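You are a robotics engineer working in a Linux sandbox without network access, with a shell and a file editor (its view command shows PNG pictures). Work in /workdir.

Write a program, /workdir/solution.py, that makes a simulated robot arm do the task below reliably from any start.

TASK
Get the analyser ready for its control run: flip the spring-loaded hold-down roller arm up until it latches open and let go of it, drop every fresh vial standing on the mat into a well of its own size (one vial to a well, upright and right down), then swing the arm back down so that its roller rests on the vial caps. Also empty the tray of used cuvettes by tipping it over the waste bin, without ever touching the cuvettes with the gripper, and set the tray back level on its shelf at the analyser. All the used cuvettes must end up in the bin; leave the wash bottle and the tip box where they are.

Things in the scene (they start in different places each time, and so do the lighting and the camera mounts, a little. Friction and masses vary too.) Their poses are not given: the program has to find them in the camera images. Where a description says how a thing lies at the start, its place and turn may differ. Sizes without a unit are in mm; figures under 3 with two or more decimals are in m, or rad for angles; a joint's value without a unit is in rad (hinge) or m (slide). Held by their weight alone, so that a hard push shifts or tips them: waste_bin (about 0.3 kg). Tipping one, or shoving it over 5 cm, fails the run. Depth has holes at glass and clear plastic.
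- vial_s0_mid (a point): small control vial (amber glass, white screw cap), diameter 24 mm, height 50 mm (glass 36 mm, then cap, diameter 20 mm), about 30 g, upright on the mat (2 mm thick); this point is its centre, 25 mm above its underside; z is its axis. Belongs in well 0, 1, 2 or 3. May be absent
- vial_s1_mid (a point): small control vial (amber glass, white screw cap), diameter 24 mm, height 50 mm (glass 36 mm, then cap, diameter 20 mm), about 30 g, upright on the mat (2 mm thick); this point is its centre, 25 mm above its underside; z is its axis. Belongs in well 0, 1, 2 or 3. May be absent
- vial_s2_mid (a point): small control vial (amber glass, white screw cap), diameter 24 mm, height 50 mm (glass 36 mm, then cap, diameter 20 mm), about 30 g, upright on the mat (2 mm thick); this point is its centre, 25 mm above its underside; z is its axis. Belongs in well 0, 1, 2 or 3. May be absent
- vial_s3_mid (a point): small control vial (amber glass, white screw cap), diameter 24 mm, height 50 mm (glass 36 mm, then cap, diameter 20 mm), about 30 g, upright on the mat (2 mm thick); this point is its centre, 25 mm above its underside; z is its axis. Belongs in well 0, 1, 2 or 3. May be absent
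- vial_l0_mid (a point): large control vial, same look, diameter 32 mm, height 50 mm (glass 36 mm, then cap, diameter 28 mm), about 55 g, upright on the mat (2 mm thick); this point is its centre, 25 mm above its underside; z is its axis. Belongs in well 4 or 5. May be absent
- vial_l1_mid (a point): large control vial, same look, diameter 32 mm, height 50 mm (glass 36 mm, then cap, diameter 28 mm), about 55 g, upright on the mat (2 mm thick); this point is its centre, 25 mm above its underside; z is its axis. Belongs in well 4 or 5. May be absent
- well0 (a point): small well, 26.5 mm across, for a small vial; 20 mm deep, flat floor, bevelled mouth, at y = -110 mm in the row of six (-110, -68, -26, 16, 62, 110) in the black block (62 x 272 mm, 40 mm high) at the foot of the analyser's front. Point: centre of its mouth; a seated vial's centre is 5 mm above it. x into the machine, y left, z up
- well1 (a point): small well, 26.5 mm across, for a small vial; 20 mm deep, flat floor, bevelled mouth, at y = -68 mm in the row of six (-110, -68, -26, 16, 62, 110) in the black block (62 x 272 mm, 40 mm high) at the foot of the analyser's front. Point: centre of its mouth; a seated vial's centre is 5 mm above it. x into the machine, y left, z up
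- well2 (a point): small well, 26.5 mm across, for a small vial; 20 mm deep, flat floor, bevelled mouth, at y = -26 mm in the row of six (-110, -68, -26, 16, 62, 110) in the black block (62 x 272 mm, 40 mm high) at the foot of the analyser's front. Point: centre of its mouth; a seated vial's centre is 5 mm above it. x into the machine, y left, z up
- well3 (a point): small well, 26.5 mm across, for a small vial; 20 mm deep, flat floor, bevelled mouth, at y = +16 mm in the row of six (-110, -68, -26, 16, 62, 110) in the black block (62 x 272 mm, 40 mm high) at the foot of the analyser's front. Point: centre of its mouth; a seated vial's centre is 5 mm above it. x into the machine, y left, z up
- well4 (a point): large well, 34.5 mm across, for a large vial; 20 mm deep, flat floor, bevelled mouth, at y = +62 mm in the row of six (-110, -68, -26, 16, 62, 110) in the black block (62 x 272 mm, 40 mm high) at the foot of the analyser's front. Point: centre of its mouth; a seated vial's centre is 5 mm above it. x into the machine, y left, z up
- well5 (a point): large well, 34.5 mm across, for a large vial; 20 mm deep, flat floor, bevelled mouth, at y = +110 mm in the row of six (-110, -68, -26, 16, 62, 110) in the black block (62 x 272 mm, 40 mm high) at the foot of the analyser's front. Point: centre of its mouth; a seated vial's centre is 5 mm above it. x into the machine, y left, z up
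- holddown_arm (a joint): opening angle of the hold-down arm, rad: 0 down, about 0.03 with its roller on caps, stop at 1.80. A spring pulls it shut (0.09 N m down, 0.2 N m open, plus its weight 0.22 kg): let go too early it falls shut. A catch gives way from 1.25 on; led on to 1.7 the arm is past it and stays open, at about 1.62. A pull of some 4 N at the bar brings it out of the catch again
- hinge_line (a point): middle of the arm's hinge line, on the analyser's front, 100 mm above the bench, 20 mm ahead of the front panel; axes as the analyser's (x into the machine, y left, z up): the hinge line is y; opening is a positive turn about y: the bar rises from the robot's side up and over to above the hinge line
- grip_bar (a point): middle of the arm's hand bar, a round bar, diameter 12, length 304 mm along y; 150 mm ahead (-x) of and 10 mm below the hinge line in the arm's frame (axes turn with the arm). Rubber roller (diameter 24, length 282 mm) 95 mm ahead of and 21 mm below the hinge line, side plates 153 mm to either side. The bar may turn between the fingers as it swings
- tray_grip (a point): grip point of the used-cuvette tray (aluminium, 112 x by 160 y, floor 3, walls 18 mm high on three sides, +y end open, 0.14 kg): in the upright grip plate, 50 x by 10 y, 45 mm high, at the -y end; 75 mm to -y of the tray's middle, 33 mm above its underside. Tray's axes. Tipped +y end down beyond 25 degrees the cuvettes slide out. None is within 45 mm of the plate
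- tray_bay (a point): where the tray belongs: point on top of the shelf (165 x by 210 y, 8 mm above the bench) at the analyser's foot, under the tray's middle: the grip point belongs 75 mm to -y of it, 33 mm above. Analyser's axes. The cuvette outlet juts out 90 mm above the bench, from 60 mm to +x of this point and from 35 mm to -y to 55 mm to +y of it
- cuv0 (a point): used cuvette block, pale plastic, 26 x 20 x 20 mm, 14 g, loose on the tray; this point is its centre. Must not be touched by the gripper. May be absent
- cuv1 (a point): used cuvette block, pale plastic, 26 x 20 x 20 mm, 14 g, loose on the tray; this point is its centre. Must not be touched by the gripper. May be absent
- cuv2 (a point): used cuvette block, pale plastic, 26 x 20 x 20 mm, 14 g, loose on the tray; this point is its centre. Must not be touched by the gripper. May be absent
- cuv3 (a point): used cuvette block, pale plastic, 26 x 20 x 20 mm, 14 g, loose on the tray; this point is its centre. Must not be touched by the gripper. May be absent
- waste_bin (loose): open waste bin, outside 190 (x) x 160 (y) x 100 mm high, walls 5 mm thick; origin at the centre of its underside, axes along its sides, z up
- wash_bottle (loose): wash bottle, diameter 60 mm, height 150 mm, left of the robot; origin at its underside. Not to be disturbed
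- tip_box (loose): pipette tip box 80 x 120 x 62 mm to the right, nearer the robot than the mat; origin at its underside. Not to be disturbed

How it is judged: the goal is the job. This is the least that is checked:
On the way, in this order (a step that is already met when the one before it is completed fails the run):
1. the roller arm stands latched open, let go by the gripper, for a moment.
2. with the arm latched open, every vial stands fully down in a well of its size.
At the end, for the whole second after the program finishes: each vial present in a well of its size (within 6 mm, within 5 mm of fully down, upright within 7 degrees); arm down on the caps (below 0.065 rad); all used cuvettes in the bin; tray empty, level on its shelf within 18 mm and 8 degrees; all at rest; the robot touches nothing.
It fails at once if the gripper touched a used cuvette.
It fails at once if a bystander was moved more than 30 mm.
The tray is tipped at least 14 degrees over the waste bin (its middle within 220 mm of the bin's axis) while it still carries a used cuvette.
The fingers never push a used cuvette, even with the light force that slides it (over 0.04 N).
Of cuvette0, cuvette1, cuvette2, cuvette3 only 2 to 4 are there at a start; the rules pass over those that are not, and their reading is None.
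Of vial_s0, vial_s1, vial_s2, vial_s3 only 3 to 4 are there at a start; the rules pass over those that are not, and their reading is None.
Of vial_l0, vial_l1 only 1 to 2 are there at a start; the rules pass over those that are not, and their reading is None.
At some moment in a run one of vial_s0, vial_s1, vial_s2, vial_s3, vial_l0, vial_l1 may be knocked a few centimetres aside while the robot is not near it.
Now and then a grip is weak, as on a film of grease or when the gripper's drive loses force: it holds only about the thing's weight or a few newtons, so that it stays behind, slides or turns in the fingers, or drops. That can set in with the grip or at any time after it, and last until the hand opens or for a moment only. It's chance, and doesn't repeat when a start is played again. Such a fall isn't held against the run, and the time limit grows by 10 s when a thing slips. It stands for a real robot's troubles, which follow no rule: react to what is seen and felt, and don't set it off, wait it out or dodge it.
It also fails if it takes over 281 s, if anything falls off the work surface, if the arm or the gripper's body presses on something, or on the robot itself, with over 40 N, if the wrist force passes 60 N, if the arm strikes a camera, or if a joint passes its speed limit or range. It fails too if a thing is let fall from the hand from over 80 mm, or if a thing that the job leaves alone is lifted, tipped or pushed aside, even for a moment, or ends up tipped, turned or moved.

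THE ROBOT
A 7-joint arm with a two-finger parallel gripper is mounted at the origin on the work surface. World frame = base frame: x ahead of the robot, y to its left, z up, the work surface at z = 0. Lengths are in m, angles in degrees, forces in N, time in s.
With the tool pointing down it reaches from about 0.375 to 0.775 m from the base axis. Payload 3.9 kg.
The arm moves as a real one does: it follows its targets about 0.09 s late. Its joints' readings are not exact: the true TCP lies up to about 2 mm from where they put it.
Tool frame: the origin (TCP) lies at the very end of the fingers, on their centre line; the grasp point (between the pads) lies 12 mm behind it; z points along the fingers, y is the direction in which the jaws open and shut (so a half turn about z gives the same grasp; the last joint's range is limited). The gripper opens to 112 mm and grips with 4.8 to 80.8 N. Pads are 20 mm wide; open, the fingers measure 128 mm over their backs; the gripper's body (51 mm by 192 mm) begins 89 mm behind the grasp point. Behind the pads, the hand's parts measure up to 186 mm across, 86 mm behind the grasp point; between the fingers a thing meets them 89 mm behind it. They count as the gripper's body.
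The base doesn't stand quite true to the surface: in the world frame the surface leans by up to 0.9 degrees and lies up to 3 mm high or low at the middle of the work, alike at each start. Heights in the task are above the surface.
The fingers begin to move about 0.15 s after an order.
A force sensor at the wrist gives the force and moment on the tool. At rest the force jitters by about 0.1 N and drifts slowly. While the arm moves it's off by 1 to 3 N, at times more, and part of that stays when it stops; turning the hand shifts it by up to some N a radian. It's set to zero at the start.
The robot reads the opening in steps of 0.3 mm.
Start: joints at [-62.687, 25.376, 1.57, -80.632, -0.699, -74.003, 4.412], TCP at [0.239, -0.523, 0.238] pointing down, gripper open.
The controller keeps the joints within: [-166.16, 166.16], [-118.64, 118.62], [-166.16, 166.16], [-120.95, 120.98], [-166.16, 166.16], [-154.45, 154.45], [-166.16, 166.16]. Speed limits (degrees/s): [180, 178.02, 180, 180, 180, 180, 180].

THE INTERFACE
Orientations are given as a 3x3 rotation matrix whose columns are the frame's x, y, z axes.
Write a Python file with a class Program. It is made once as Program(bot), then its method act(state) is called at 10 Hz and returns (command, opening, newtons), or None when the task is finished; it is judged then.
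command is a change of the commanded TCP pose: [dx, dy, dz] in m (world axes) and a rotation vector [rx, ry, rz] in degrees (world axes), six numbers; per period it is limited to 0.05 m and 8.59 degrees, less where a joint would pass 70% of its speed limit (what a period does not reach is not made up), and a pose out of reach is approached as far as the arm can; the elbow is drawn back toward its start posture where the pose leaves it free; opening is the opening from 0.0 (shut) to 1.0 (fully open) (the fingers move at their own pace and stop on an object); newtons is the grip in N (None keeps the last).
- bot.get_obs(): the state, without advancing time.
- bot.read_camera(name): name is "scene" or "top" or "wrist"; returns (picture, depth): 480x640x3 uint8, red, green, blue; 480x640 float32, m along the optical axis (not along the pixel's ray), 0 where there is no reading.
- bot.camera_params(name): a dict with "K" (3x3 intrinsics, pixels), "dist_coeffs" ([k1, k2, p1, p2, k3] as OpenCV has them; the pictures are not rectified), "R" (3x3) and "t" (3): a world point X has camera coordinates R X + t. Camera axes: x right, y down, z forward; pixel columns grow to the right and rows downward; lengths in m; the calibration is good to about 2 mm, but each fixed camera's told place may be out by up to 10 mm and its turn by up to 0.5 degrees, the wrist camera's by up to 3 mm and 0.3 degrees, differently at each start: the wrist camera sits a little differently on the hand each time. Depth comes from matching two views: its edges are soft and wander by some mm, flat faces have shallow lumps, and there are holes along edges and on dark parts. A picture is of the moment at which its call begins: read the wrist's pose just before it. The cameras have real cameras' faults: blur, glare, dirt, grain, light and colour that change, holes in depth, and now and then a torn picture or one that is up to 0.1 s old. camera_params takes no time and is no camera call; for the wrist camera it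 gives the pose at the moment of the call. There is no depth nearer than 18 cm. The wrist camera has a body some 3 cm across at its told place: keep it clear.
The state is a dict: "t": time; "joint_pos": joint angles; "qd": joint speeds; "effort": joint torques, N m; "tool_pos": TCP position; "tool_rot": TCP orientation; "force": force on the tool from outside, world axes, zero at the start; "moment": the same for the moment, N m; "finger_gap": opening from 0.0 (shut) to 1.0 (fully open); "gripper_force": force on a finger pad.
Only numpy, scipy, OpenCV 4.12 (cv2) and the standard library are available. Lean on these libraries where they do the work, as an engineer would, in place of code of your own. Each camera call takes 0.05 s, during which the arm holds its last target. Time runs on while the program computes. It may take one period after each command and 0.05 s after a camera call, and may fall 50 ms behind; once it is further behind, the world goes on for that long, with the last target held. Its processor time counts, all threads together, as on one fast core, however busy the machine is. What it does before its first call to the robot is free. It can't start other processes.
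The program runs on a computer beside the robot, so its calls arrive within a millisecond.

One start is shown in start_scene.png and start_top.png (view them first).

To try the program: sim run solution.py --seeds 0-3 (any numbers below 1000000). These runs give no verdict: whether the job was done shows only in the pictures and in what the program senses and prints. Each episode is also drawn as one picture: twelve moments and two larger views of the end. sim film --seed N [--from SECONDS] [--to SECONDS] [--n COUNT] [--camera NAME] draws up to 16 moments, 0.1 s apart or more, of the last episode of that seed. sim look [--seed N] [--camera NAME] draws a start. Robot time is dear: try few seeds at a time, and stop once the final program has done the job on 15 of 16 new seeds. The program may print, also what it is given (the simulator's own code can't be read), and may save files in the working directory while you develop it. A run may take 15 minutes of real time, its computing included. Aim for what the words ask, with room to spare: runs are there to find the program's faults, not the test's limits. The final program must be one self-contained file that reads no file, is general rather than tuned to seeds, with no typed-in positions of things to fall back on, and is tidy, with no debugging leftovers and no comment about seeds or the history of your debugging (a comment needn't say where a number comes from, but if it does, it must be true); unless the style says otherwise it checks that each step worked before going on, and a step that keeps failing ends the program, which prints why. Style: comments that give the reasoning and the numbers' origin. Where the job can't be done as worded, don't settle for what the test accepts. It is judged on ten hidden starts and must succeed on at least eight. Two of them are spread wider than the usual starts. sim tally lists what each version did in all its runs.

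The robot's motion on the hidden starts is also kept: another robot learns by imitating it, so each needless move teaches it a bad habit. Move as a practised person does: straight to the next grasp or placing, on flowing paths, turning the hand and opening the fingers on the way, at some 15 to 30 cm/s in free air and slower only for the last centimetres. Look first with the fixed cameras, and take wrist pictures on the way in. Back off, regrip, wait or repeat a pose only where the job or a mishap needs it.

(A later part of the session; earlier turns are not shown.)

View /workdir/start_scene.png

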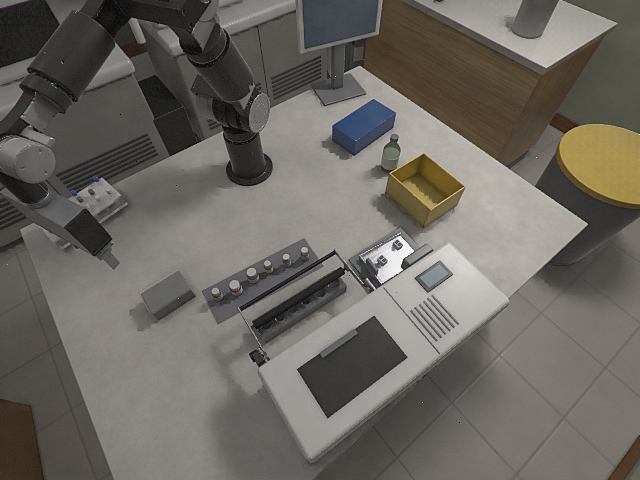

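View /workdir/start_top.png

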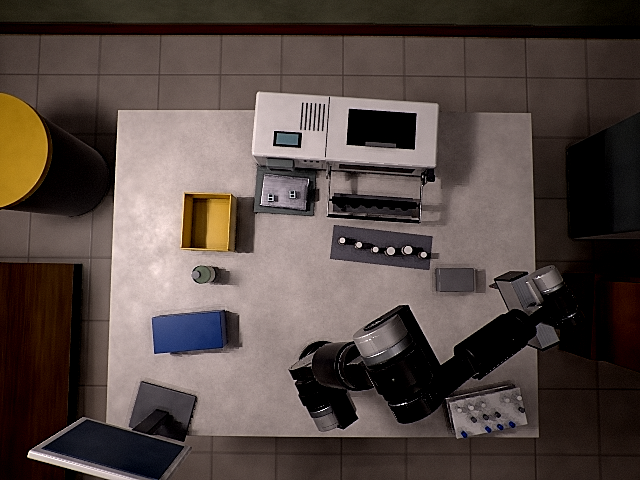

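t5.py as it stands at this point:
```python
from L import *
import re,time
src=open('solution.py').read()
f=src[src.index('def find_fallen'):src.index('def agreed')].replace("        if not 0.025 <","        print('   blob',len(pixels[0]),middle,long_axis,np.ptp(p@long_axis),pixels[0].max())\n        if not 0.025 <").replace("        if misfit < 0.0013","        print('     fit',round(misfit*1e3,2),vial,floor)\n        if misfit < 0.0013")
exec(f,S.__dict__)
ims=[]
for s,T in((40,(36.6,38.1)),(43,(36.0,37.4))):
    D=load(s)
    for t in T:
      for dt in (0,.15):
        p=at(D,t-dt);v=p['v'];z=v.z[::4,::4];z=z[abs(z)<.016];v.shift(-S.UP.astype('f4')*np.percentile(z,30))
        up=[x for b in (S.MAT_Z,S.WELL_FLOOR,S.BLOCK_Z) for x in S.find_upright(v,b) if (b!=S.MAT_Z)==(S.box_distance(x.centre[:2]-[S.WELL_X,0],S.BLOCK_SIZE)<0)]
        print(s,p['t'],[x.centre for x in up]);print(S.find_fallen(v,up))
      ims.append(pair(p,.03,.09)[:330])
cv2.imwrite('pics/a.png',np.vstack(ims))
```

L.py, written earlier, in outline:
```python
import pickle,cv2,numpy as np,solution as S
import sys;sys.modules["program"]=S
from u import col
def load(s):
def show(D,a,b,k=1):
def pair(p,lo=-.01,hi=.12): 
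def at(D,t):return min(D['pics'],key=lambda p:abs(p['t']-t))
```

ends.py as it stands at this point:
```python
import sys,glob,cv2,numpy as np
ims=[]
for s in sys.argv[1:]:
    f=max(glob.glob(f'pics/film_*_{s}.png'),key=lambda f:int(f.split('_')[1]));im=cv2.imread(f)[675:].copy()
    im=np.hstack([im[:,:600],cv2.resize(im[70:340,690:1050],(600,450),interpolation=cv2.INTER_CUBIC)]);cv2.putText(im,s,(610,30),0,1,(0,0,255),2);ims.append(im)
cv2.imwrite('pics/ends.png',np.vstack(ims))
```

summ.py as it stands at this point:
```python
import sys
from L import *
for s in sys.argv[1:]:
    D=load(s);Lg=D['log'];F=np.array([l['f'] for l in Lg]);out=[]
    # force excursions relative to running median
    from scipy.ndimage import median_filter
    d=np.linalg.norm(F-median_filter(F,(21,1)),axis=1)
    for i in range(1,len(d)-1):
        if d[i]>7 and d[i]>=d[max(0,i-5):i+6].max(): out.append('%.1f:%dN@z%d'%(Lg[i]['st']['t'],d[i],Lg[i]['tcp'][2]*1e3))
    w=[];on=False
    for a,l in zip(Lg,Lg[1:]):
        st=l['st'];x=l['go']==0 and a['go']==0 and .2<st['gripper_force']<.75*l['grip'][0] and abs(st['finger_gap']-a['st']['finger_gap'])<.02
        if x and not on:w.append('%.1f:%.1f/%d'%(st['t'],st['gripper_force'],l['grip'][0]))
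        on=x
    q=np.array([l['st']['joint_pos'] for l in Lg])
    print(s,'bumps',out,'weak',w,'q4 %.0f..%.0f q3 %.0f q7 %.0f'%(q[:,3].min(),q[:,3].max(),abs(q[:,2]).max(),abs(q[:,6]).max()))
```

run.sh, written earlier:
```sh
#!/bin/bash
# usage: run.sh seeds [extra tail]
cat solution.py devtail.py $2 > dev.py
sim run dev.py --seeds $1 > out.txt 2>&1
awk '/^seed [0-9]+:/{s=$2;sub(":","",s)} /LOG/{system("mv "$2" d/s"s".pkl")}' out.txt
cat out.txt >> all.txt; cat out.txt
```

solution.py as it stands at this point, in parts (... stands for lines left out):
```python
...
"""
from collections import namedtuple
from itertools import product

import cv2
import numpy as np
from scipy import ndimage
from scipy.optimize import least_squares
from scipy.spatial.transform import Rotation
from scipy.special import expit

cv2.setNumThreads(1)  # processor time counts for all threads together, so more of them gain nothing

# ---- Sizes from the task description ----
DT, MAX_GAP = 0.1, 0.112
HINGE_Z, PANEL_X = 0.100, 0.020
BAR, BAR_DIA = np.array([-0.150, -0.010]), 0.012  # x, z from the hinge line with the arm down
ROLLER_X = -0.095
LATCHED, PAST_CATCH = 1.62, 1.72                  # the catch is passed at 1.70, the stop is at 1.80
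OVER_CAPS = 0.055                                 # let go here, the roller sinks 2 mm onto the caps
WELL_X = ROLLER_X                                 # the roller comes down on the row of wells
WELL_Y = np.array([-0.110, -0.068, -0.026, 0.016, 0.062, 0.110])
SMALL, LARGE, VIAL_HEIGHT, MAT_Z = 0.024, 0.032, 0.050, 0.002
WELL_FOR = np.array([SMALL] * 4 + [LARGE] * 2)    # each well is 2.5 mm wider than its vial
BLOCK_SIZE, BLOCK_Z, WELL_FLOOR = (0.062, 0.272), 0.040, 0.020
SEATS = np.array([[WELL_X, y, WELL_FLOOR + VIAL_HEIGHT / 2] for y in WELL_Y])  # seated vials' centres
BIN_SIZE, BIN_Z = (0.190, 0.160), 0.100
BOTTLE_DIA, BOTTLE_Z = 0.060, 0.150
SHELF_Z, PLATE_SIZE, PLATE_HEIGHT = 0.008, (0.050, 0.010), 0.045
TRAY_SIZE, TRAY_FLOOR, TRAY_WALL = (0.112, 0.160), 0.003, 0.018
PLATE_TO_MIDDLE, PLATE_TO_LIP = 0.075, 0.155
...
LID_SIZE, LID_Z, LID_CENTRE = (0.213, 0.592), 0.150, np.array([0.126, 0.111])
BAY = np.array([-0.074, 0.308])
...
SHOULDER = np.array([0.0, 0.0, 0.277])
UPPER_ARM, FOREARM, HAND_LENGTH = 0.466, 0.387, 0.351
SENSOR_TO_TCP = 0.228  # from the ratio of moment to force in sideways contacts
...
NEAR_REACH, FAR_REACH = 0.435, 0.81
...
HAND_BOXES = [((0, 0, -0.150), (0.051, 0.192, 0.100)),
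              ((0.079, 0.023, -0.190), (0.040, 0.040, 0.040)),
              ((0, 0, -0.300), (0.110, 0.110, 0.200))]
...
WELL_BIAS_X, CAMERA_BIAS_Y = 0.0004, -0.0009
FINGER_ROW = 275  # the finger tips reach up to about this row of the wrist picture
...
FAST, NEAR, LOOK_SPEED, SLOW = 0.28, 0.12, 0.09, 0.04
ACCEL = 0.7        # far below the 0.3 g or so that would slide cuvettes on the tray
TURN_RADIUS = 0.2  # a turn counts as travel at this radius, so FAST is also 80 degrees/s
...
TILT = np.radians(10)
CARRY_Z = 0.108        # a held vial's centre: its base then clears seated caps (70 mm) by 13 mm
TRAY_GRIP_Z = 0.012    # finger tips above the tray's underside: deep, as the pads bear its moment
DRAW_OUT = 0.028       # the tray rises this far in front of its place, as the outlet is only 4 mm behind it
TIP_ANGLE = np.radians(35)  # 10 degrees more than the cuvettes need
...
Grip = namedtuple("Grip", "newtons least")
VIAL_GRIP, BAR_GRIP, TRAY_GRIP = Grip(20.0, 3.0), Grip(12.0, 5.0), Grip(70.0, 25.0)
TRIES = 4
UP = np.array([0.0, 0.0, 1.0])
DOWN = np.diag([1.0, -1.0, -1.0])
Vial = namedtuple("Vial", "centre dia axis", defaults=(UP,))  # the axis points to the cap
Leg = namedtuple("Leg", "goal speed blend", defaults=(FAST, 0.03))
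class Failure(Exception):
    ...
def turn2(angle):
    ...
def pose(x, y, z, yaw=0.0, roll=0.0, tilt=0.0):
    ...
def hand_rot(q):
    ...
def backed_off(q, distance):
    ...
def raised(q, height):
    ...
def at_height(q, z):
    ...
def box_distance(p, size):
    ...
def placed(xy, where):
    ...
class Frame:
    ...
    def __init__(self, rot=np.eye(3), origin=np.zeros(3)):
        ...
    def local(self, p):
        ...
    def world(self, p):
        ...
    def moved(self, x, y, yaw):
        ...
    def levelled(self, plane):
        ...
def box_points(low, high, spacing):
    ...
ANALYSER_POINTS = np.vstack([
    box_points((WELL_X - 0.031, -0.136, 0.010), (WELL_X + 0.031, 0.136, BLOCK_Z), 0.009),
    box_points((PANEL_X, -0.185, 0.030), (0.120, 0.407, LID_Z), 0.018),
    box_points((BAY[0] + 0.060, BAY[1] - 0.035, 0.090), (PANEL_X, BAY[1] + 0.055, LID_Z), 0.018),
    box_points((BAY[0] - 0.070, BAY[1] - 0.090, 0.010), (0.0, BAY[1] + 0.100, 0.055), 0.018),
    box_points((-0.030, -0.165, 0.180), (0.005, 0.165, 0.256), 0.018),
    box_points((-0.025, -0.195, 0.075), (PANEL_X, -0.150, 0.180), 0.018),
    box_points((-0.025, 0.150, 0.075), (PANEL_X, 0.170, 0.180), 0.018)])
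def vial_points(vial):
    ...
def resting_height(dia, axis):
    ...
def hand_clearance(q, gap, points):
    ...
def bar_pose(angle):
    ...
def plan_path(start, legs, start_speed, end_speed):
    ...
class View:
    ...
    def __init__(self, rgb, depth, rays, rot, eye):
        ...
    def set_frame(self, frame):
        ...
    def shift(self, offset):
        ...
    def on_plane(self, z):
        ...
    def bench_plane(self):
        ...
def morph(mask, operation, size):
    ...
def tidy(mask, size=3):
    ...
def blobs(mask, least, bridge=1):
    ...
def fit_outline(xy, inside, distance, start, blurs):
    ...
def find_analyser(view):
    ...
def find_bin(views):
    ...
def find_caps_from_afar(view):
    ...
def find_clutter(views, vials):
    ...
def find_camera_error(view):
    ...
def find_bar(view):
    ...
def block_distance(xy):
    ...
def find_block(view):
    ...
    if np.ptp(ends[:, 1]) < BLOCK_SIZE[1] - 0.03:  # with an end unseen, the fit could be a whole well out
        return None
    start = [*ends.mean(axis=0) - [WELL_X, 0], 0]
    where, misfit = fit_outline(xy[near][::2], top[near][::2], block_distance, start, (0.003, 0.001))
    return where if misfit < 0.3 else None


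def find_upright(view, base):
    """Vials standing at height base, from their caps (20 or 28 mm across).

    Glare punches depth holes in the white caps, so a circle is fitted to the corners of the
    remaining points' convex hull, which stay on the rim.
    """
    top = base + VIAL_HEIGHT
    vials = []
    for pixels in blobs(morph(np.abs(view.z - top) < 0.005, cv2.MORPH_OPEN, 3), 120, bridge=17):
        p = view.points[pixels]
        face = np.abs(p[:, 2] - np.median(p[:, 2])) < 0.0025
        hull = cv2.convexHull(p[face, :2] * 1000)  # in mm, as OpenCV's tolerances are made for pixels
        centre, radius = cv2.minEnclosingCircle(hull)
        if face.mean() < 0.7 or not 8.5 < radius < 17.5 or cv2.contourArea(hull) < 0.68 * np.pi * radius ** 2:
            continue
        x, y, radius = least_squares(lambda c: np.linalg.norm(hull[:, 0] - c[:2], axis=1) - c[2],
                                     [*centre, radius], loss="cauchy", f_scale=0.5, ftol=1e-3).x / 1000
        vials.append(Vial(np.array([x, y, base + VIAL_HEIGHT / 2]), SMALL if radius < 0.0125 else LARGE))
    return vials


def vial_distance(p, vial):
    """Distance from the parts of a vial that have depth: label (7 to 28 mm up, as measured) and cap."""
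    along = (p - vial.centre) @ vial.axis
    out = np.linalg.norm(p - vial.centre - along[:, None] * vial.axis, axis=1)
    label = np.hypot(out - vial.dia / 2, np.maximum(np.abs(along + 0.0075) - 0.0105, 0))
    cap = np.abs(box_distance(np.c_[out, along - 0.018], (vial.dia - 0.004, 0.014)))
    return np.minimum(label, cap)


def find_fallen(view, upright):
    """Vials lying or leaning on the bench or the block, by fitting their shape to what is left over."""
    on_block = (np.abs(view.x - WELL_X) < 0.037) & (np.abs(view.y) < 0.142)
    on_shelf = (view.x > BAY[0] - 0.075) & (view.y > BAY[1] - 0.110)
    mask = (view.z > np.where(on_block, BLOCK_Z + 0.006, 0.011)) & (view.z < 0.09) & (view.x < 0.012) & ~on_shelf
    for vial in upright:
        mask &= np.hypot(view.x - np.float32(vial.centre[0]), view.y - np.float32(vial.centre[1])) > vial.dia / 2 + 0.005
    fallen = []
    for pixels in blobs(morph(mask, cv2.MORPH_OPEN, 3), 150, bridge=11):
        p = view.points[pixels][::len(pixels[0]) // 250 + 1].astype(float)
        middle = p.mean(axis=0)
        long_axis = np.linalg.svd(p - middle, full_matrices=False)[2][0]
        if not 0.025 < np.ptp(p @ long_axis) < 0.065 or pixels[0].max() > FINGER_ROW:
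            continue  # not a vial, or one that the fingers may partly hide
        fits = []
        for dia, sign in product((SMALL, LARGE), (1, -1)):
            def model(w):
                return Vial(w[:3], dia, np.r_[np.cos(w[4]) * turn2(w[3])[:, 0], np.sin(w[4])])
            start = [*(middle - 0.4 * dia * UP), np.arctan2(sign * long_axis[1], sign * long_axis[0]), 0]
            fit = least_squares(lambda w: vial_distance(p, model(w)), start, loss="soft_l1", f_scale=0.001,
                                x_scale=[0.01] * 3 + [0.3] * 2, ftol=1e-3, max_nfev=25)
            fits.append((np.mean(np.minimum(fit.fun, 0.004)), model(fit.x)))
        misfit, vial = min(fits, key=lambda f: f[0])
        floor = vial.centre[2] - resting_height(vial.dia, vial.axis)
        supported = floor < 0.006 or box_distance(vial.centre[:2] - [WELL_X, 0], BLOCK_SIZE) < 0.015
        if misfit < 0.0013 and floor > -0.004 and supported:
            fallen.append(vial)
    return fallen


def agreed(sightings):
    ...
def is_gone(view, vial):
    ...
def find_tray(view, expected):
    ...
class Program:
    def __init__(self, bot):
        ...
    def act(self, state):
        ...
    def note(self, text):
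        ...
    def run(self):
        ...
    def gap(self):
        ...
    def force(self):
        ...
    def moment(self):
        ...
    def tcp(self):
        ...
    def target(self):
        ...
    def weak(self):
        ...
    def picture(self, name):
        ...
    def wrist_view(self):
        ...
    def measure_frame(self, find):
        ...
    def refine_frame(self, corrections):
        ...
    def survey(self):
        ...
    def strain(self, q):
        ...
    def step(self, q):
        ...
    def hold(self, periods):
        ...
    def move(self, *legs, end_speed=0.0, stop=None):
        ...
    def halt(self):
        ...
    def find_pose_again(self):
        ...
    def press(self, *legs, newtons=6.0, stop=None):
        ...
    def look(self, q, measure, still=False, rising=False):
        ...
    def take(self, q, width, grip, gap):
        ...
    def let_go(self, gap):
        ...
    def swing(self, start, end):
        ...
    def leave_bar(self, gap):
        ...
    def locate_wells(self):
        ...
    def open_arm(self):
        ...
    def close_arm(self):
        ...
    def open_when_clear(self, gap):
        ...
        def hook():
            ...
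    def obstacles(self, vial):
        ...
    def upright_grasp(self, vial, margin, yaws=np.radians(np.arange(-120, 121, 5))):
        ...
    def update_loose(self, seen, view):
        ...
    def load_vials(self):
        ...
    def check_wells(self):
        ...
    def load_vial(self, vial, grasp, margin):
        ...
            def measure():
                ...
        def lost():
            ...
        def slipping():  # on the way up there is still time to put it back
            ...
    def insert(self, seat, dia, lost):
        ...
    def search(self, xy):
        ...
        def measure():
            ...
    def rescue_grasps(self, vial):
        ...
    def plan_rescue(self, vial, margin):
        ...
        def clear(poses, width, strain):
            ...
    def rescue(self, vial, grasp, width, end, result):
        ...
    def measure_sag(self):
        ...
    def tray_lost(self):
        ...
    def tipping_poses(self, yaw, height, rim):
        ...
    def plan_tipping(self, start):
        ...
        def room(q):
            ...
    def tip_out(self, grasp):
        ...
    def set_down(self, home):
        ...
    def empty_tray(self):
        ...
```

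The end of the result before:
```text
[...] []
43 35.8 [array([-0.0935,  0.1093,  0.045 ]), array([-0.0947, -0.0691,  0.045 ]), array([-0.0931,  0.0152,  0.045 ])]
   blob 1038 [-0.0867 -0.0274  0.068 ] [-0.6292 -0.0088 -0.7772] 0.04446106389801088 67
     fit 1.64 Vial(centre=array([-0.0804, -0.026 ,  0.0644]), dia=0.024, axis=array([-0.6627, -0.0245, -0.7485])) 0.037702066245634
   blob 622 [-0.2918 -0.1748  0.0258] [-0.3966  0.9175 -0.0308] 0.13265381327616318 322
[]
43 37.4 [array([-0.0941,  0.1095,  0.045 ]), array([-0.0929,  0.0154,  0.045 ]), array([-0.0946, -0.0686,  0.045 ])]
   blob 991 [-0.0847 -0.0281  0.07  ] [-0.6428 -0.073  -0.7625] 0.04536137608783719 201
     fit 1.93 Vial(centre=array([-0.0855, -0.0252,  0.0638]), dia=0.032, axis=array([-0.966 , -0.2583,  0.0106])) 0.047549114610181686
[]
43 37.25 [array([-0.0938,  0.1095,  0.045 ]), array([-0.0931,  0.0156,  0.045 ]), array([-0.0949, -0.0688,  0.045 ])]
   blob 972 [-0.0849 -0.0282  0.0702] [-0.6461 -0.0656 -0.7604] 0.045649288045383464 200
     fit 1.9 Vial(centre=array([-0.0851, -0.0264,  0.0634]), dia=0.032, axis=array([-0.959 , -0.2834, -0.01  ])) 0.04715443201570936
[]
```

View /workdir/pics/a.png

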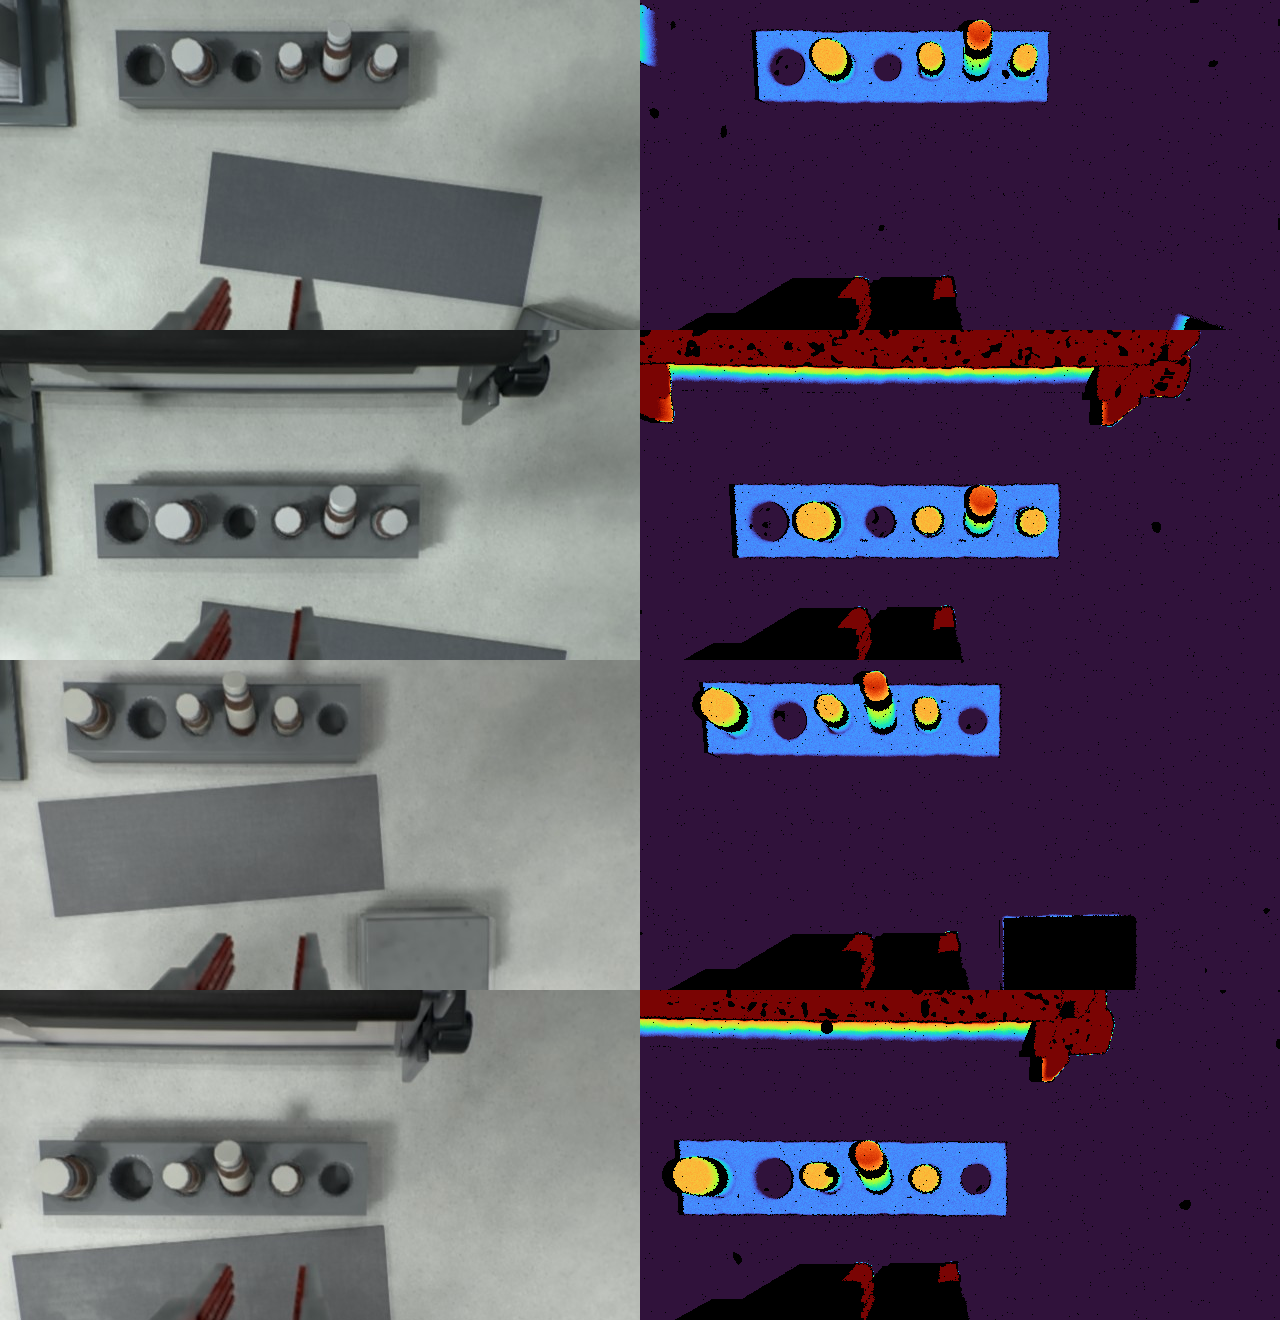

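```bash
cd /workdir && cat > e10.py <<'E'
exec(open('ed.py').read())
rep('''            start = [*(middle - 0.4 * dia * UP), np.arctan2(sign * long_axis[1], sign * long_axis[0]), 0]
''','''            x, y, z = sign * long_axis
            start = [*(middle - 0.4 * dia * UP), np.arctan2(y, x), np.arcsin(z)]
''')
save()
E
python3 e10.py; python3 t5.py | grep fit; cat > t6.py <<'E'
from L import *
import v10
for s in (11,12,13,14):
    D=load(s);a=b=0
    for p in D['pics']:
        if p['name']=='wrist' and p['st']['tool_pos'][2]>.18 and p['t']>15:
            v=p['v'];up=[x for b_ in (S.MAT_Z,S.WELL_FLOOR,S.BLOCK_Z) for x in S.find_upright(v,b_)]
            A=v10.find_fallen(v,up);B=S.find_fallen(v,up)
            if A or B:print(s,round(p['t'],1),[(x.dia,x.axis.round(2)) for x in A],[(x.dia,x.axis.round(2)) for x in B])
E
python3 t6.py; ./run.sh 40,43 exp9.py;python3 ends.py 40 43
```

```text
     fit 0.54 Vial(centre=array([-0.0865, -0.0672,  0.0567]), dia=0.024, axis=array([ 0.4005, -0.0412,  0.9154])) 0.028967989139031095
     fit 0.55 Vial(centre=array([-0.0864, -0.0677,  0.0565]), dia=0.024, axis=array([ 0.3883, -0.044 ,  0.9205])) 0.028759401557628746
     fit 0.42 Vial(centre=array([-0.0867, -0.0685,  0.0562]), dia=0.024, axis=array([ 0.409 , -0.0352,  0.9119])) 0.028455136390032866
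     fit 1.29 Vial(centre=array([-0.0187,  0.1521,  0.0656]), dia=0.032, axis=array([-0.0461, -0.2854,  0.9573])) 0.037018306681076474
     fit 0.42 Vial(centre=array([-0.0866, -0.0686,  0.0565]), dia=0.024, axis=array([ 0.4186, -0.0189,  0.908 ])) 0.028750863566529235
     fit 0.52 Vial(centre=array([-0.0856, -0.0262,  0.0568]), dia=0.024, axis=array([ 0.4662, -0.0099,  0.8846])) 0.029112380316279503
     fit 0.52 Vial(centre=array([-0.0856, -0.0263,  0.0568]), dia=0.024, axis=array([ 0.458 , -0.0073,  0.8889])) 0.029034482737497244
     fit 0.46 Vial(centre=array([-0.086 , -0.0264,  0.0564]), dia=0.024, axis=array([0.4475, 0.0008, 0.8943])) 0.028632514104449225
     fit 0.45 Vial(centre=array([-0.086 , -0.0263,  0.0565]), dia=0.024, axis=array([ 0.447 , -0.0016,  0.8945])) 0.028764566204520232
11 24.3 [(0.024, array([-0.03, -1.  ,  0.  ]))] [(0.024, array([-0.03, -1.  ,  0.  ]))]
11 24.5 [(0.024, array([-0.03, -1.  ,  0.01]))] [(0.024, array([-0.03, -1.  ,  0.01]))]
11 24.6 [(0.024, array([-0.03, -1.  , -0.  ]))] [(0.024, array([-0.03, -1.  , -0.  ]))]
12 24.8 [(0.024, array([-0.17, -0.99,  0.  ]))] [(0.024, array([-0.17, -0.99,  0.  ]))]
12 24.9 [(0.024, array([-0.17, -0.98, -0.01]))] [(0.024, array([-0.17, -0.98, -0.01]))]
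12 25.1 [(0.024, array([-0.17, -0.99, -0.01]))] [(0.024, array([-0.17, -0.99, -0.01]))]
12 32.4 [(0.024, array([-0.02, -1.  , -0.  ]))] [(0.024, array([-0.02, -1.  , -0.  ]))]
12 32.5 [(0.024, array([-0.02, -1.  , -0.02]))] [(0.024, array([-0.02, -1.  , -0.02]))]
12 32.7 [(0.024, array([ 0.01, -1.  , -0.01]))] [(0.024, array([ 0.01, -1.  , -0.01]))]
12 67.6 [(0.024, array([ 0.87, -0.5 , -0.01]))] [(0.024, array([0.57, 0.03, 0.82])), (0.024, array([ 0.87, -0.5 , -0.01]))]
12 67.7 [(0.024, array([ 0.87, -0.5 ,  0.01]))] [(0.024, array([0.59, 0.01, 0.81])), (0.024, array([ 0.87, -0.5 ,  0.01]))]
12 67.9 [(0.024, array([ 0.87, -0.49,  0.01]))] [(0.024, array([0.58, 0.  , 0.81])), (0.024, array([ 0.87, -0.5 ,  0.01]))]
12 77.3 [(0.024, array([-0.04, -1.  ,  0.01]))] [(0.024, array([ 0.58, -0.01,  0.82])), (0.024, array([-0.04, -1.  ,  0.01]))]
12 77.4 [(0.024, array([-0.01, -1.  , -0.02]))] [(0.024, array([0.56, 0.01, 0.83])), (0.024, array([-0.01, -1.  , -0.02]))]
12 77.6 [(0.024, array([-0.02, -1.  , -0.  ]))] [(0.024, array([ 0.56, -0.02,  0.83])), (0.024, array([-0.02, -1.  , -0.  ]))]
13 20.1 [(0.024, array([ 0.01, -1.  , -0.01]))] [(0.024, array([ 0.01, -1.  , -0.01]))]
13 20.3 [(0.024, array([-0.01, -1.  , -0.01]))] [(0.024, array([-0.01, -1.  , -0.01]))]
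13 20.4 [(0.024, array([ 0.  , -1.  , -0.01]))] [(0.024, array([ 0.  , -1.  , -0.01]))]
13 39.3 [(0.024, array([ 0.01, -1.  , -0.  ]))] [(0.024, array([ 0.01, -1.  , -0.  ]))]
13 39.5 [(0.024, array([ 0., -1., -0.]))] [(0.024, array([ 0., -1., -0.]))]
13 39.6 [(0.024, array([ 0.  , -1.  , -0.01]))] [(0.024, array([ 0.  , -1.  , -0.01]))]
14 21.0 [(0.024, array([-0.41, -0.91,  0.01]))] [(0.024, array([-0.41, -0.91,  0.01]))]
14 21.1 [(0.024, array([-0.4 , -0.91,  0.  ]))] [(0.024, array([-0.4 , -0.91,  0.  ]))]
14 21.3 [(0.024, array([-0.41, -0.91, -0.01]))] [(0.024, array([-0.41, -0.91, -0.01]))]
seed 40: ran (53.94 s, 0.19 s of it while the program computed)
  peaks (forces smoothed over 0.04 s; joint_speed as a share of its limit): {'wrist_N': 34.21, 'joint_speed': 0.7}
  printed:
    LOG d/r169421367.pkl
      0.0 s  found the analyser, the bin and 4 vials
      9.0 s  the arm is latched open
     14.6 s  vial in well 2
     20.9 s  vial in well 4
     27.1 s  vial in well 0
    INJECT early release 0.024
     33.8 s  vial in well 1
     35.2 s  a vial does not stand properly in its well
     36.6 s  3 vials seated, 1 loose, 1 of them fallen
     36.6 s  picking up a stray vial
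     49.6 s  the vial has caught on the well's mouth
     51.2 s  vial in well 1
     52.6 s  stopped: enough
seed 43: ran (52.76 s, 0.21 s of it while the program computed)
  peaks (forces smoothed over 0.04 s; joint_speed as a share of its limit): {'wrist_N': 19.14, 'joint_speed': 0.7}
  printed:
    LOG d/r169342714.pkl
      0.0 s  found the analyser, the bin and 4 vials
      8.8 s  the arm is latched open
     13.6 s  vial in well 3
     19.3 s  vial in well 1
     25.6 s  vial in well 5
    INJECT early release 0.024
     33.2 s  vial in well 2
     34.6 s  a vial does not stand properly in its well
     36.0 s  3 vials seated, 1 loose, 1 of them fallen
     36.0 s  picking up a stray vial
     48.2 s  the vial has caught on the well's mouth
     49.9 s  vial in well 0
     51.4 s  stopped: enough
seed 40 drawn, picture: /workdir/pics/film_84_40.png
seed 43 drawn, picture: /workdir/pics/film_84_43.png
2 run
```

```bash
cd /workdir && python3 ins.py 40 43 | grep -v clean; python3 summ.py 40 43; cp solution.py v20.py; sim run solution.py --seeds 100-103 | grep -v "vial in\|drawn\|printed"; python3 ends.py 100 101 102 103; sim tally | tail -1
```

View /workdir/pics/ends.png

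```text
seed 40
 t 32.4 w1 yaw   0 ah  0.2 gz 27.0 trk x [ 2.5  0.4 -1.1 -1.6] vial@mouth x -0.4 y -0.9 contact z58 F[-9.  1.  3.] end z58 x13.2 y-1.7
 t 48.7 w1 yaw   0 ah -0.6 gz 25.2 trk x [1.5 1.3 1.3 1.1] vial@mouth x  1.5 y  0.7 contact z63 F[-6.  1. 24.] end z47 x0.4 y-1.4
seed 43
 t 31.9 w2 yaw  80 ah  0.4 gz 27.1 trk x [ 2.8  0.3 -1.3 -1.3] vial@mouth x  0.8 y -1.4 contact z57 F[-6.  1.  4.] end z57 x13.7 y-1.2
 t 47.3 w0 yaw   0 ah -0.2 gz 24.9 trk x [1.3 1.3 1.6 1.6] vial@mouth x  2.0 y  2.0 contact z63 F[-3.  4. 21.] end z46 x-0.5 y-0.7
40 bumps ['4.9:9N@z152', '6.1:7N@z245', '33.9:10N@z57', '38.9:35N@z46', '42.4:14N@z18', '49.2:24N@z62'] weak ['38.9:14.5/20'] q4 -119..-55 q3 21 q7 136
43 bumps ['5.9:7N@z244', '33.3:7N@z56', '41.5:18N@z19', '47.8:20N@z62'] weak [] q4 -119..-50 q3 25 q7 131
seed 100: ran (67.96 s, 0.16 s of it while the program computed)
  peaks (forces smoothed over 0.04 s; joint_speed as a share of its limit): {'wrist_N': 15.02, 'joint_speed': 0.51}
      0.0 s  found the analyser, the bin and 6 vials
      9.0 s  the arm is latched open
     53.0 s  the arm is down
     66.6 s  the tray is empty and back on its shelf
     66.6 s  done
seed 101: ran (52.57 s, 0.17 s of it while the program computed)
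  peaks (forces smoothed over 0.04 s; joint_speed as a share of its limit): {'wrist_N': 26.09, 'joint_speed': 0.47}
      0.0 s  found the analyser, the bin and 4 vials
      9.1 s  the arm is latched open
     39.7 s  the arm is down
     51.2 s  the tray is empty and back on its shelf
     51.2 s  done
seed 102: ran (60.2 s, 0.15 s of it while the program computed)
  peaks (forces smoothed over 0.04 s; joint_speed as a share of its limit): {'wrist_N': 12.36, 'joint_speed': 0.48}
      0.0 s  found the analyser, the bin and 4 vials
      8.7 s  the arm is latched open
     33.6 s  4 vials seated, 0 loose, 0 of them fallen
     35.1 s  4 vials seated, 0 loose, 0 of them fallen
     37.5 s  4 vials seated, 0 loose, 0 of them fallen
     39.9 s  4 vials seated, 0 loose, 0 of them fallen
     41.4 s  4 vials seated, 0 loose, 0 of them fallen
     47.0 s  the arm is down
     58.9 s  the tray is empty and back on its shelf
     58.9 s  done
seed 103: ran (54.79 s, 0.19 s of it while the program computed)
  peaks (forces smoothed over 0.04 s; joint_speed as a share of its limit): {'wrist_N': 38.58, 'joint_speed': 0.5}
      0.0 s  found the analyser, the bin and 5 vials
      8.5 s  the arm is latched open
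     17.4 s  putting the vial back to take it afresh
     18.9 s  the vial is still in its place
     33.1 s  no upright vial where one should be
     34.7 s  3 vials seated, 0 loose, 0 of them fallen
     36.2 s  3 vials seated, 0 loose, 0 of them fallen
     38.4 s  3 vials seated, 0 loose, 0 of them fallen
     40.9 s  3 vials seated, 0 loose, 0 of them fallen
     42.3 s  3 vials seated, 0 loose, 0 of them fallen
     45.9 s  3 vials seated, 0 loose, 0 of them fallen
     47.4 s  3 vials seated, 0 loose, 0 of them fallen
     48.9 s  3 vials seated, 0 loose, 0 of them fallen
     51.4 s  3 vials seated, 0 loose, 0 of them fallen
     53.4 s  3 vials seated, 0 loose, 0 of them fallen
     53.4 s  stopped: only 3 of 5 vials could be put in their wells
4 run
version 23, solution.py as it stands: 4 runs, on seeds 100-103; peak wrist force 39 N, highest fall 63 mm, largest shift of a thing to be left alone 0 mm
```

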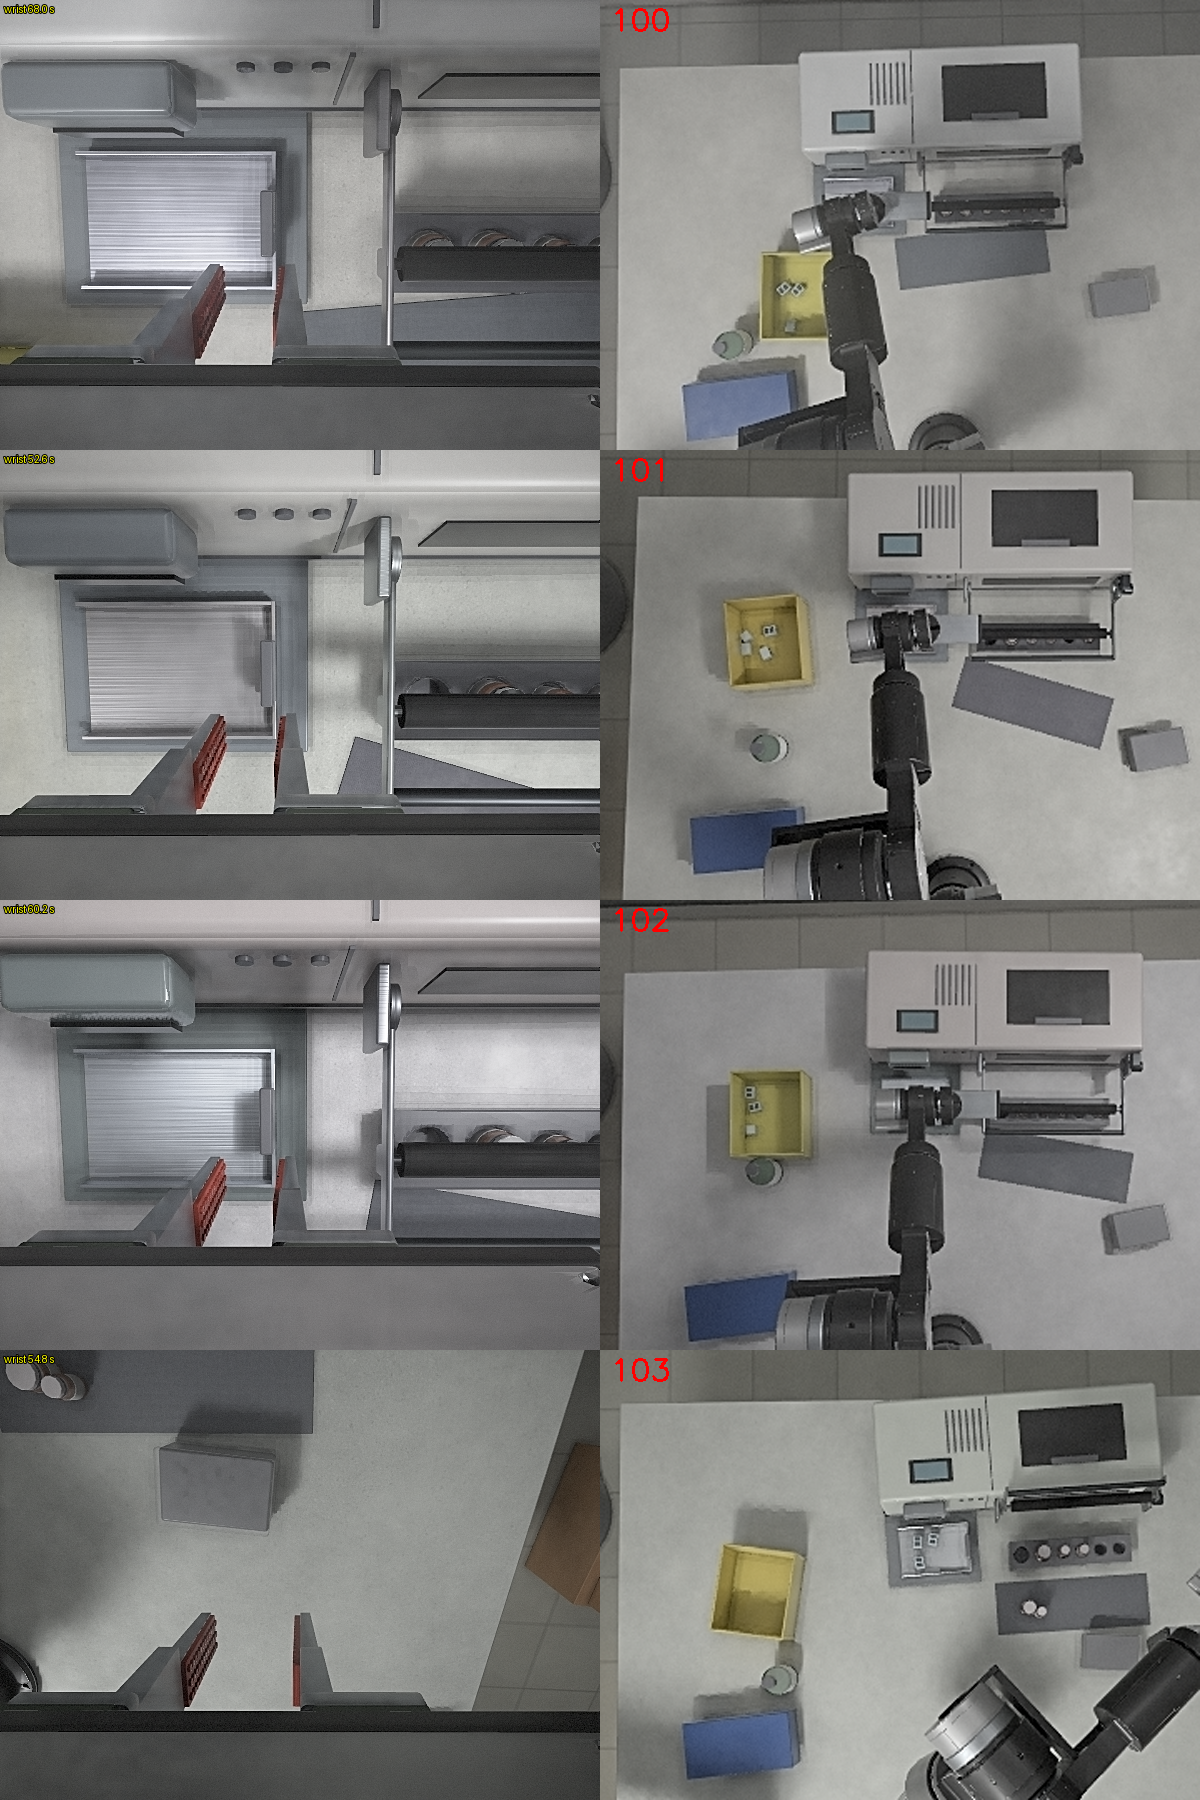

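```bash
cd /workdir && cat > e11.py <<'E'
exec(open('ed.py').read())
rep("from scipy.optimize import least_squares\n","from scipy.cluster.vq import kmeans2\nfrom scipy.optimize import least_squares\n")
span("def find_upright(view","def vial_distance",'''def fit_cap(xy):
    """Centre and radius of a cap from the points on it, or None if they aren't a cap's.

    Glare punches depth holes in the white caps, so a circle is fitted to the corners of the
    points' convex hull, which stay on the rim.
    """
    if len(xy) < 80:
        return None
    hull = cv2.convexHull(xy * 1000)  # in mm, as OpenCV's tolerances are made for pixels
    centre, radius = cv2.minEnclosingCircle(hull)
    if not 8.5 < radius < 17.5 or cv2.contourArea(hull) < 0.68 * np.pi * radius ** 2:
        return None
    return least_squares(lambda c: np.linalg.norm(hull[:, 0] - c[:2], axis=1) - c[2],
                         [*centre, radius], loss="cauchy", f_scale=0.5, ftol=1e-3).x / 1000


def find_upright(view, base):
    """Vials standing at height base, from their caps (20 or 28 mm across)."""
    vials = []
    for pixels in blobs(morph(np.abs(view.z - (base + VIAL_HEIGHT)) < 0.005, cv2.MORPH_OPEN, 3), 120, bridge=17):
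        p = view.points[pixels]
        xy = p[np.abs(p[:, 2] - np.median(p[:, 2])) < 0.0025, :2]
        if len(xy) < 0.7 * len(p):
            continue
        # The caps of vials knocked together merge, so a blob too long for one is tried as two or three.
        along = xy @ np.linalg.eigh(np.cov(xy.T))[1][:, 1]
        for count in (1,) if np.ptp(along) < 0.038 else (2, 3) if np.ptp(along) < 0.115 else ():
            starts = xy[np.argsort(along)[((np.arange(count) + 0.5) / count * len(xy)).astype(int)]]
            labels = kmeans2(xy, starts, 5, minit="matrix")[1]
            caps = [fit_cap(xy[labels == k]) for k in range(count)]
            if all(cap is not None for cap in caps):
                vials += [Vial(np.array([x, y, base + VIAL_HEIGHT / 2]), SMALL if radius < 0.0125 else LARGE)
                          for x, y, radius in caps]
                break
    return vials


''')
save()
E
python3 e11.py; ./run.sh 102,103; python3 ins.py 102 103; python3 summ.py 102 103; python3 -c "
from L import *
for s in (102,103):
  D=load(s);last=None
  for l in D['log']:
    x=[((v[0][:2]*1e3).round(1).tolist(),v[1]) for v in l['loose']]
    if x!=last: print(round(l['st']['t'],1),len(l['seated']),x)
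    last=x
"
```

```text
seed 102: ran (60.16 s, 0.11 s of it while the program computed)
  peaks (forces smoothed over 0.04 s; joint_speed as a share of its limit): {'wrist_N': 12.05, 'joint_speed': 0.48}
  printed:
    LOG d/r503868087.pkl
      0.0 s  found the analyser, the bin and 4 vials
      8.6 s  the arm is latched open
     13.4 s  vial in well 4
     19.1 s  vial in well 3
     24.6 s  vial in well 2
     30.5 s  vial in well 0
     33.6 s  4 vials seated, 0 loose, 0 of them fallen
     35.1 s  4 vials seated, 0 loose, 0 of them fallen
     37.4 s  4 vials seated, 0 loose, 0 of them fallen
     39.9 s  4 vials seated, 0 loose, 0 of them fallen
     41.3 s  4 vials seated, 0 loose, 0 of them fallen
     47.0 s  the arm is down
     58.8 s  the tray is empty and back on its shelf
     58.8 s  done
seed 103: ran (59.7 s, 0.1 s of it while the program computed)
  peaks (forces smoothed over 0.04 s; joint_speed as a share of its limit): {'wrist_N': 11.75, 'joint_speed': 0.5}
  printed:
    LOG d/r503867053.pkl
      0.0 s  found the analyser, the bin and 5 vials
      8.6 s  the arm is latched open
     13.4 s  vial in well 3
     19.1 s  vial in well 2
     25.3 s  vial in well 4
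     32.5 s  vial in well 1
     38.6 s  vial in well 5
     45.3 s  the arm is down
     58.4 s  the tray is empty and back on its shelf
     58.4 s  done
seed 102 drawn, picture: /workdir/pics/film_90_102.png
seed 103 drawn, picture: /workdir/pics/film_90_103.png
2 run
seed 102
 t 12.5 w4 yaw  10 ah  1.1 gz 26.9 trk x [0.6 0.5 0.6 0.4] vial@mouth x  0.9 y -1.0 clean end z50 x0.5 y-1.3
 t 18.1 w3 yaw  15 ah -0.0 gz 26.9 trk x [0.8 0.8 0.6 0.3] vial@mouth x  0.9 y -1.2 clean end z50 x0.6 y-1.2
 t 23.6 w2 yaw   0 ah  0.2 gz 27.0 trk x [1.8 1.5 0.9 0.4] vial@mouth x  0.8 y -0.9 clean end z50 x0.4 y-1.2
 t 29.6 w0 yaw   0 ah  0.2 gz 27.0 trk x [1.7 2.  1.4 0.7] vial@mouth x  1.1 y -0.5 clean end z50 x0.4 y-1.2
seed 103
 t 12.4 w3 yaw   0 ah  1.0 gz 26.9 trk x [0.1 0.2 0.2 0.1] vial@mouth x  0.5 y -1.8 clean end z50 x1.1 y-0.3
 t 18.1 w2 yaw   0 ah  1.0 gz 27.0 trk x [1.1 1.5 1.5 1. ] vial@mouth x  1.4 y -0.1 clean end z50 x0.5 y-1.2
 t 24.3 w4 yaw   0 ah -0.6 gz 26.9 trk x [0.3 0.4 0.3 0.2] vial@mouth x  0.6 y -1.3 clean end z50 x0.4 y-1.4
 t 31.6 w1 yaw  45 ah -1.8 gz 27.0 trk x [1.7 1.1 0.6 0.2] vial@mouth x  1.2 y -1.3 clean end z50 x1.0 y-1.2
 t 37.8 w5 yaw  35 ah  0.2 gz 27.0 trk x [1.1 0.9 0.5 0.3] vial@mouth x  1.2 y -1.2 clean end z50 x0.9 y-1.2
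102 bumps ['5.1:7N@z230', '44.6:9N@z233'] weak ['11.0:10.0/20'] q4 -119..-51 q3 12 q7 76
103 bumps ['5.3:8N@z241', '42.7:8N@z234'] weak ['29.6:9.7/20'] q4 -118..-48 q3 13 q7 92
0.0 0 [([-174.7, 114.3], None), ([-195.3, 59.5], None), ([-229.6, -46.5], None), ([-236.4, -97.9], None)]
9.7 0 [([-196.9, 59.3], 0.032), ([-178.3, 112.8], 0.024), ([-239.0, -98.2], 0.024), ([-232.6, -47.1], 0.024)]
13.4 1 [([-178.3, 112.8], 0.024), ([-239.0, -98.2], 0.024), ([-232.6, -47.1], 0.024)]
15.2 1 [([-178.3, 113.1], 0.024), ([-199.0, -15.1], 0.024), ([-239.0, -98.2], 0.024), ([-232.6, -47.1], 0.024)]
19.1 2 [([-199.0, -15.1], 0.024), ([-239.0, -98.2], 0.024), ([-232.6, -47.1], 0.024)]
20.9 2 [([-198.2, -15.7], 0.024), ([-238.6, -98.0], 0.024)]
24.6 3 [([-238.6, -98.0], 0.024)]
26.6 3 [([-238.0, -98.5], 0.024)]
30.5 4 []
0.0 0 [([-208.9, -140.3], None), ([-203.1, 25.4], None), ([-217.8, -34.2], None), ([-222.5, 81.1], None), ([-221.7, 134.9], None)]
9.7 0 [([-223.8, 136.8], 0.032), ([-208.7, -142.7], 0.032), ([-224.1, 81.4], 0.024), ([-220.3, -33.8], 0.024), ([-206.1, 25.0], 0.024)]
13.4 1 [([-223.8, 136.8], 0.032), ([-208.7, -142.7], 0.032), ([-224.1, 81.4], 0.024), ([-220.3, -33.8], 0.024)]
15.3 1 [([-223.5, 136.5], 0.032), ([-208.1, -142.7], 0.032), ([-224.0, 81.1], 0.024), ([-220.0, -33.8], 0.024)]
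19.1 2 [([-223.5, 136.5], 0.032), ([-208.1, -142.7], 0.032), ([-224.0, 81.1], 0.024)]
21.1 2 [([-207.4, -143.1], 0.032), ([-223.5, 136.5], 0.032), ([-224.0, 81.1], 0.024)]
25.3 3 [([-223.5, 136.5], 0.032), ([-224.0, 81.1], 0.024)]
27.3 3 [([-224.5, 74.9], 0.024), ([-213.5, 100.4], 0.032)]
28.2 3 [([-224.5, 74.8], 0.024), ([-213.4, 100.4], 0.032)]
32.5 4 [([-213.4, 100.4], 0.032)]
34.7 4 [([-212.7, 101.1], 0.032)]
38.6 5 []
```

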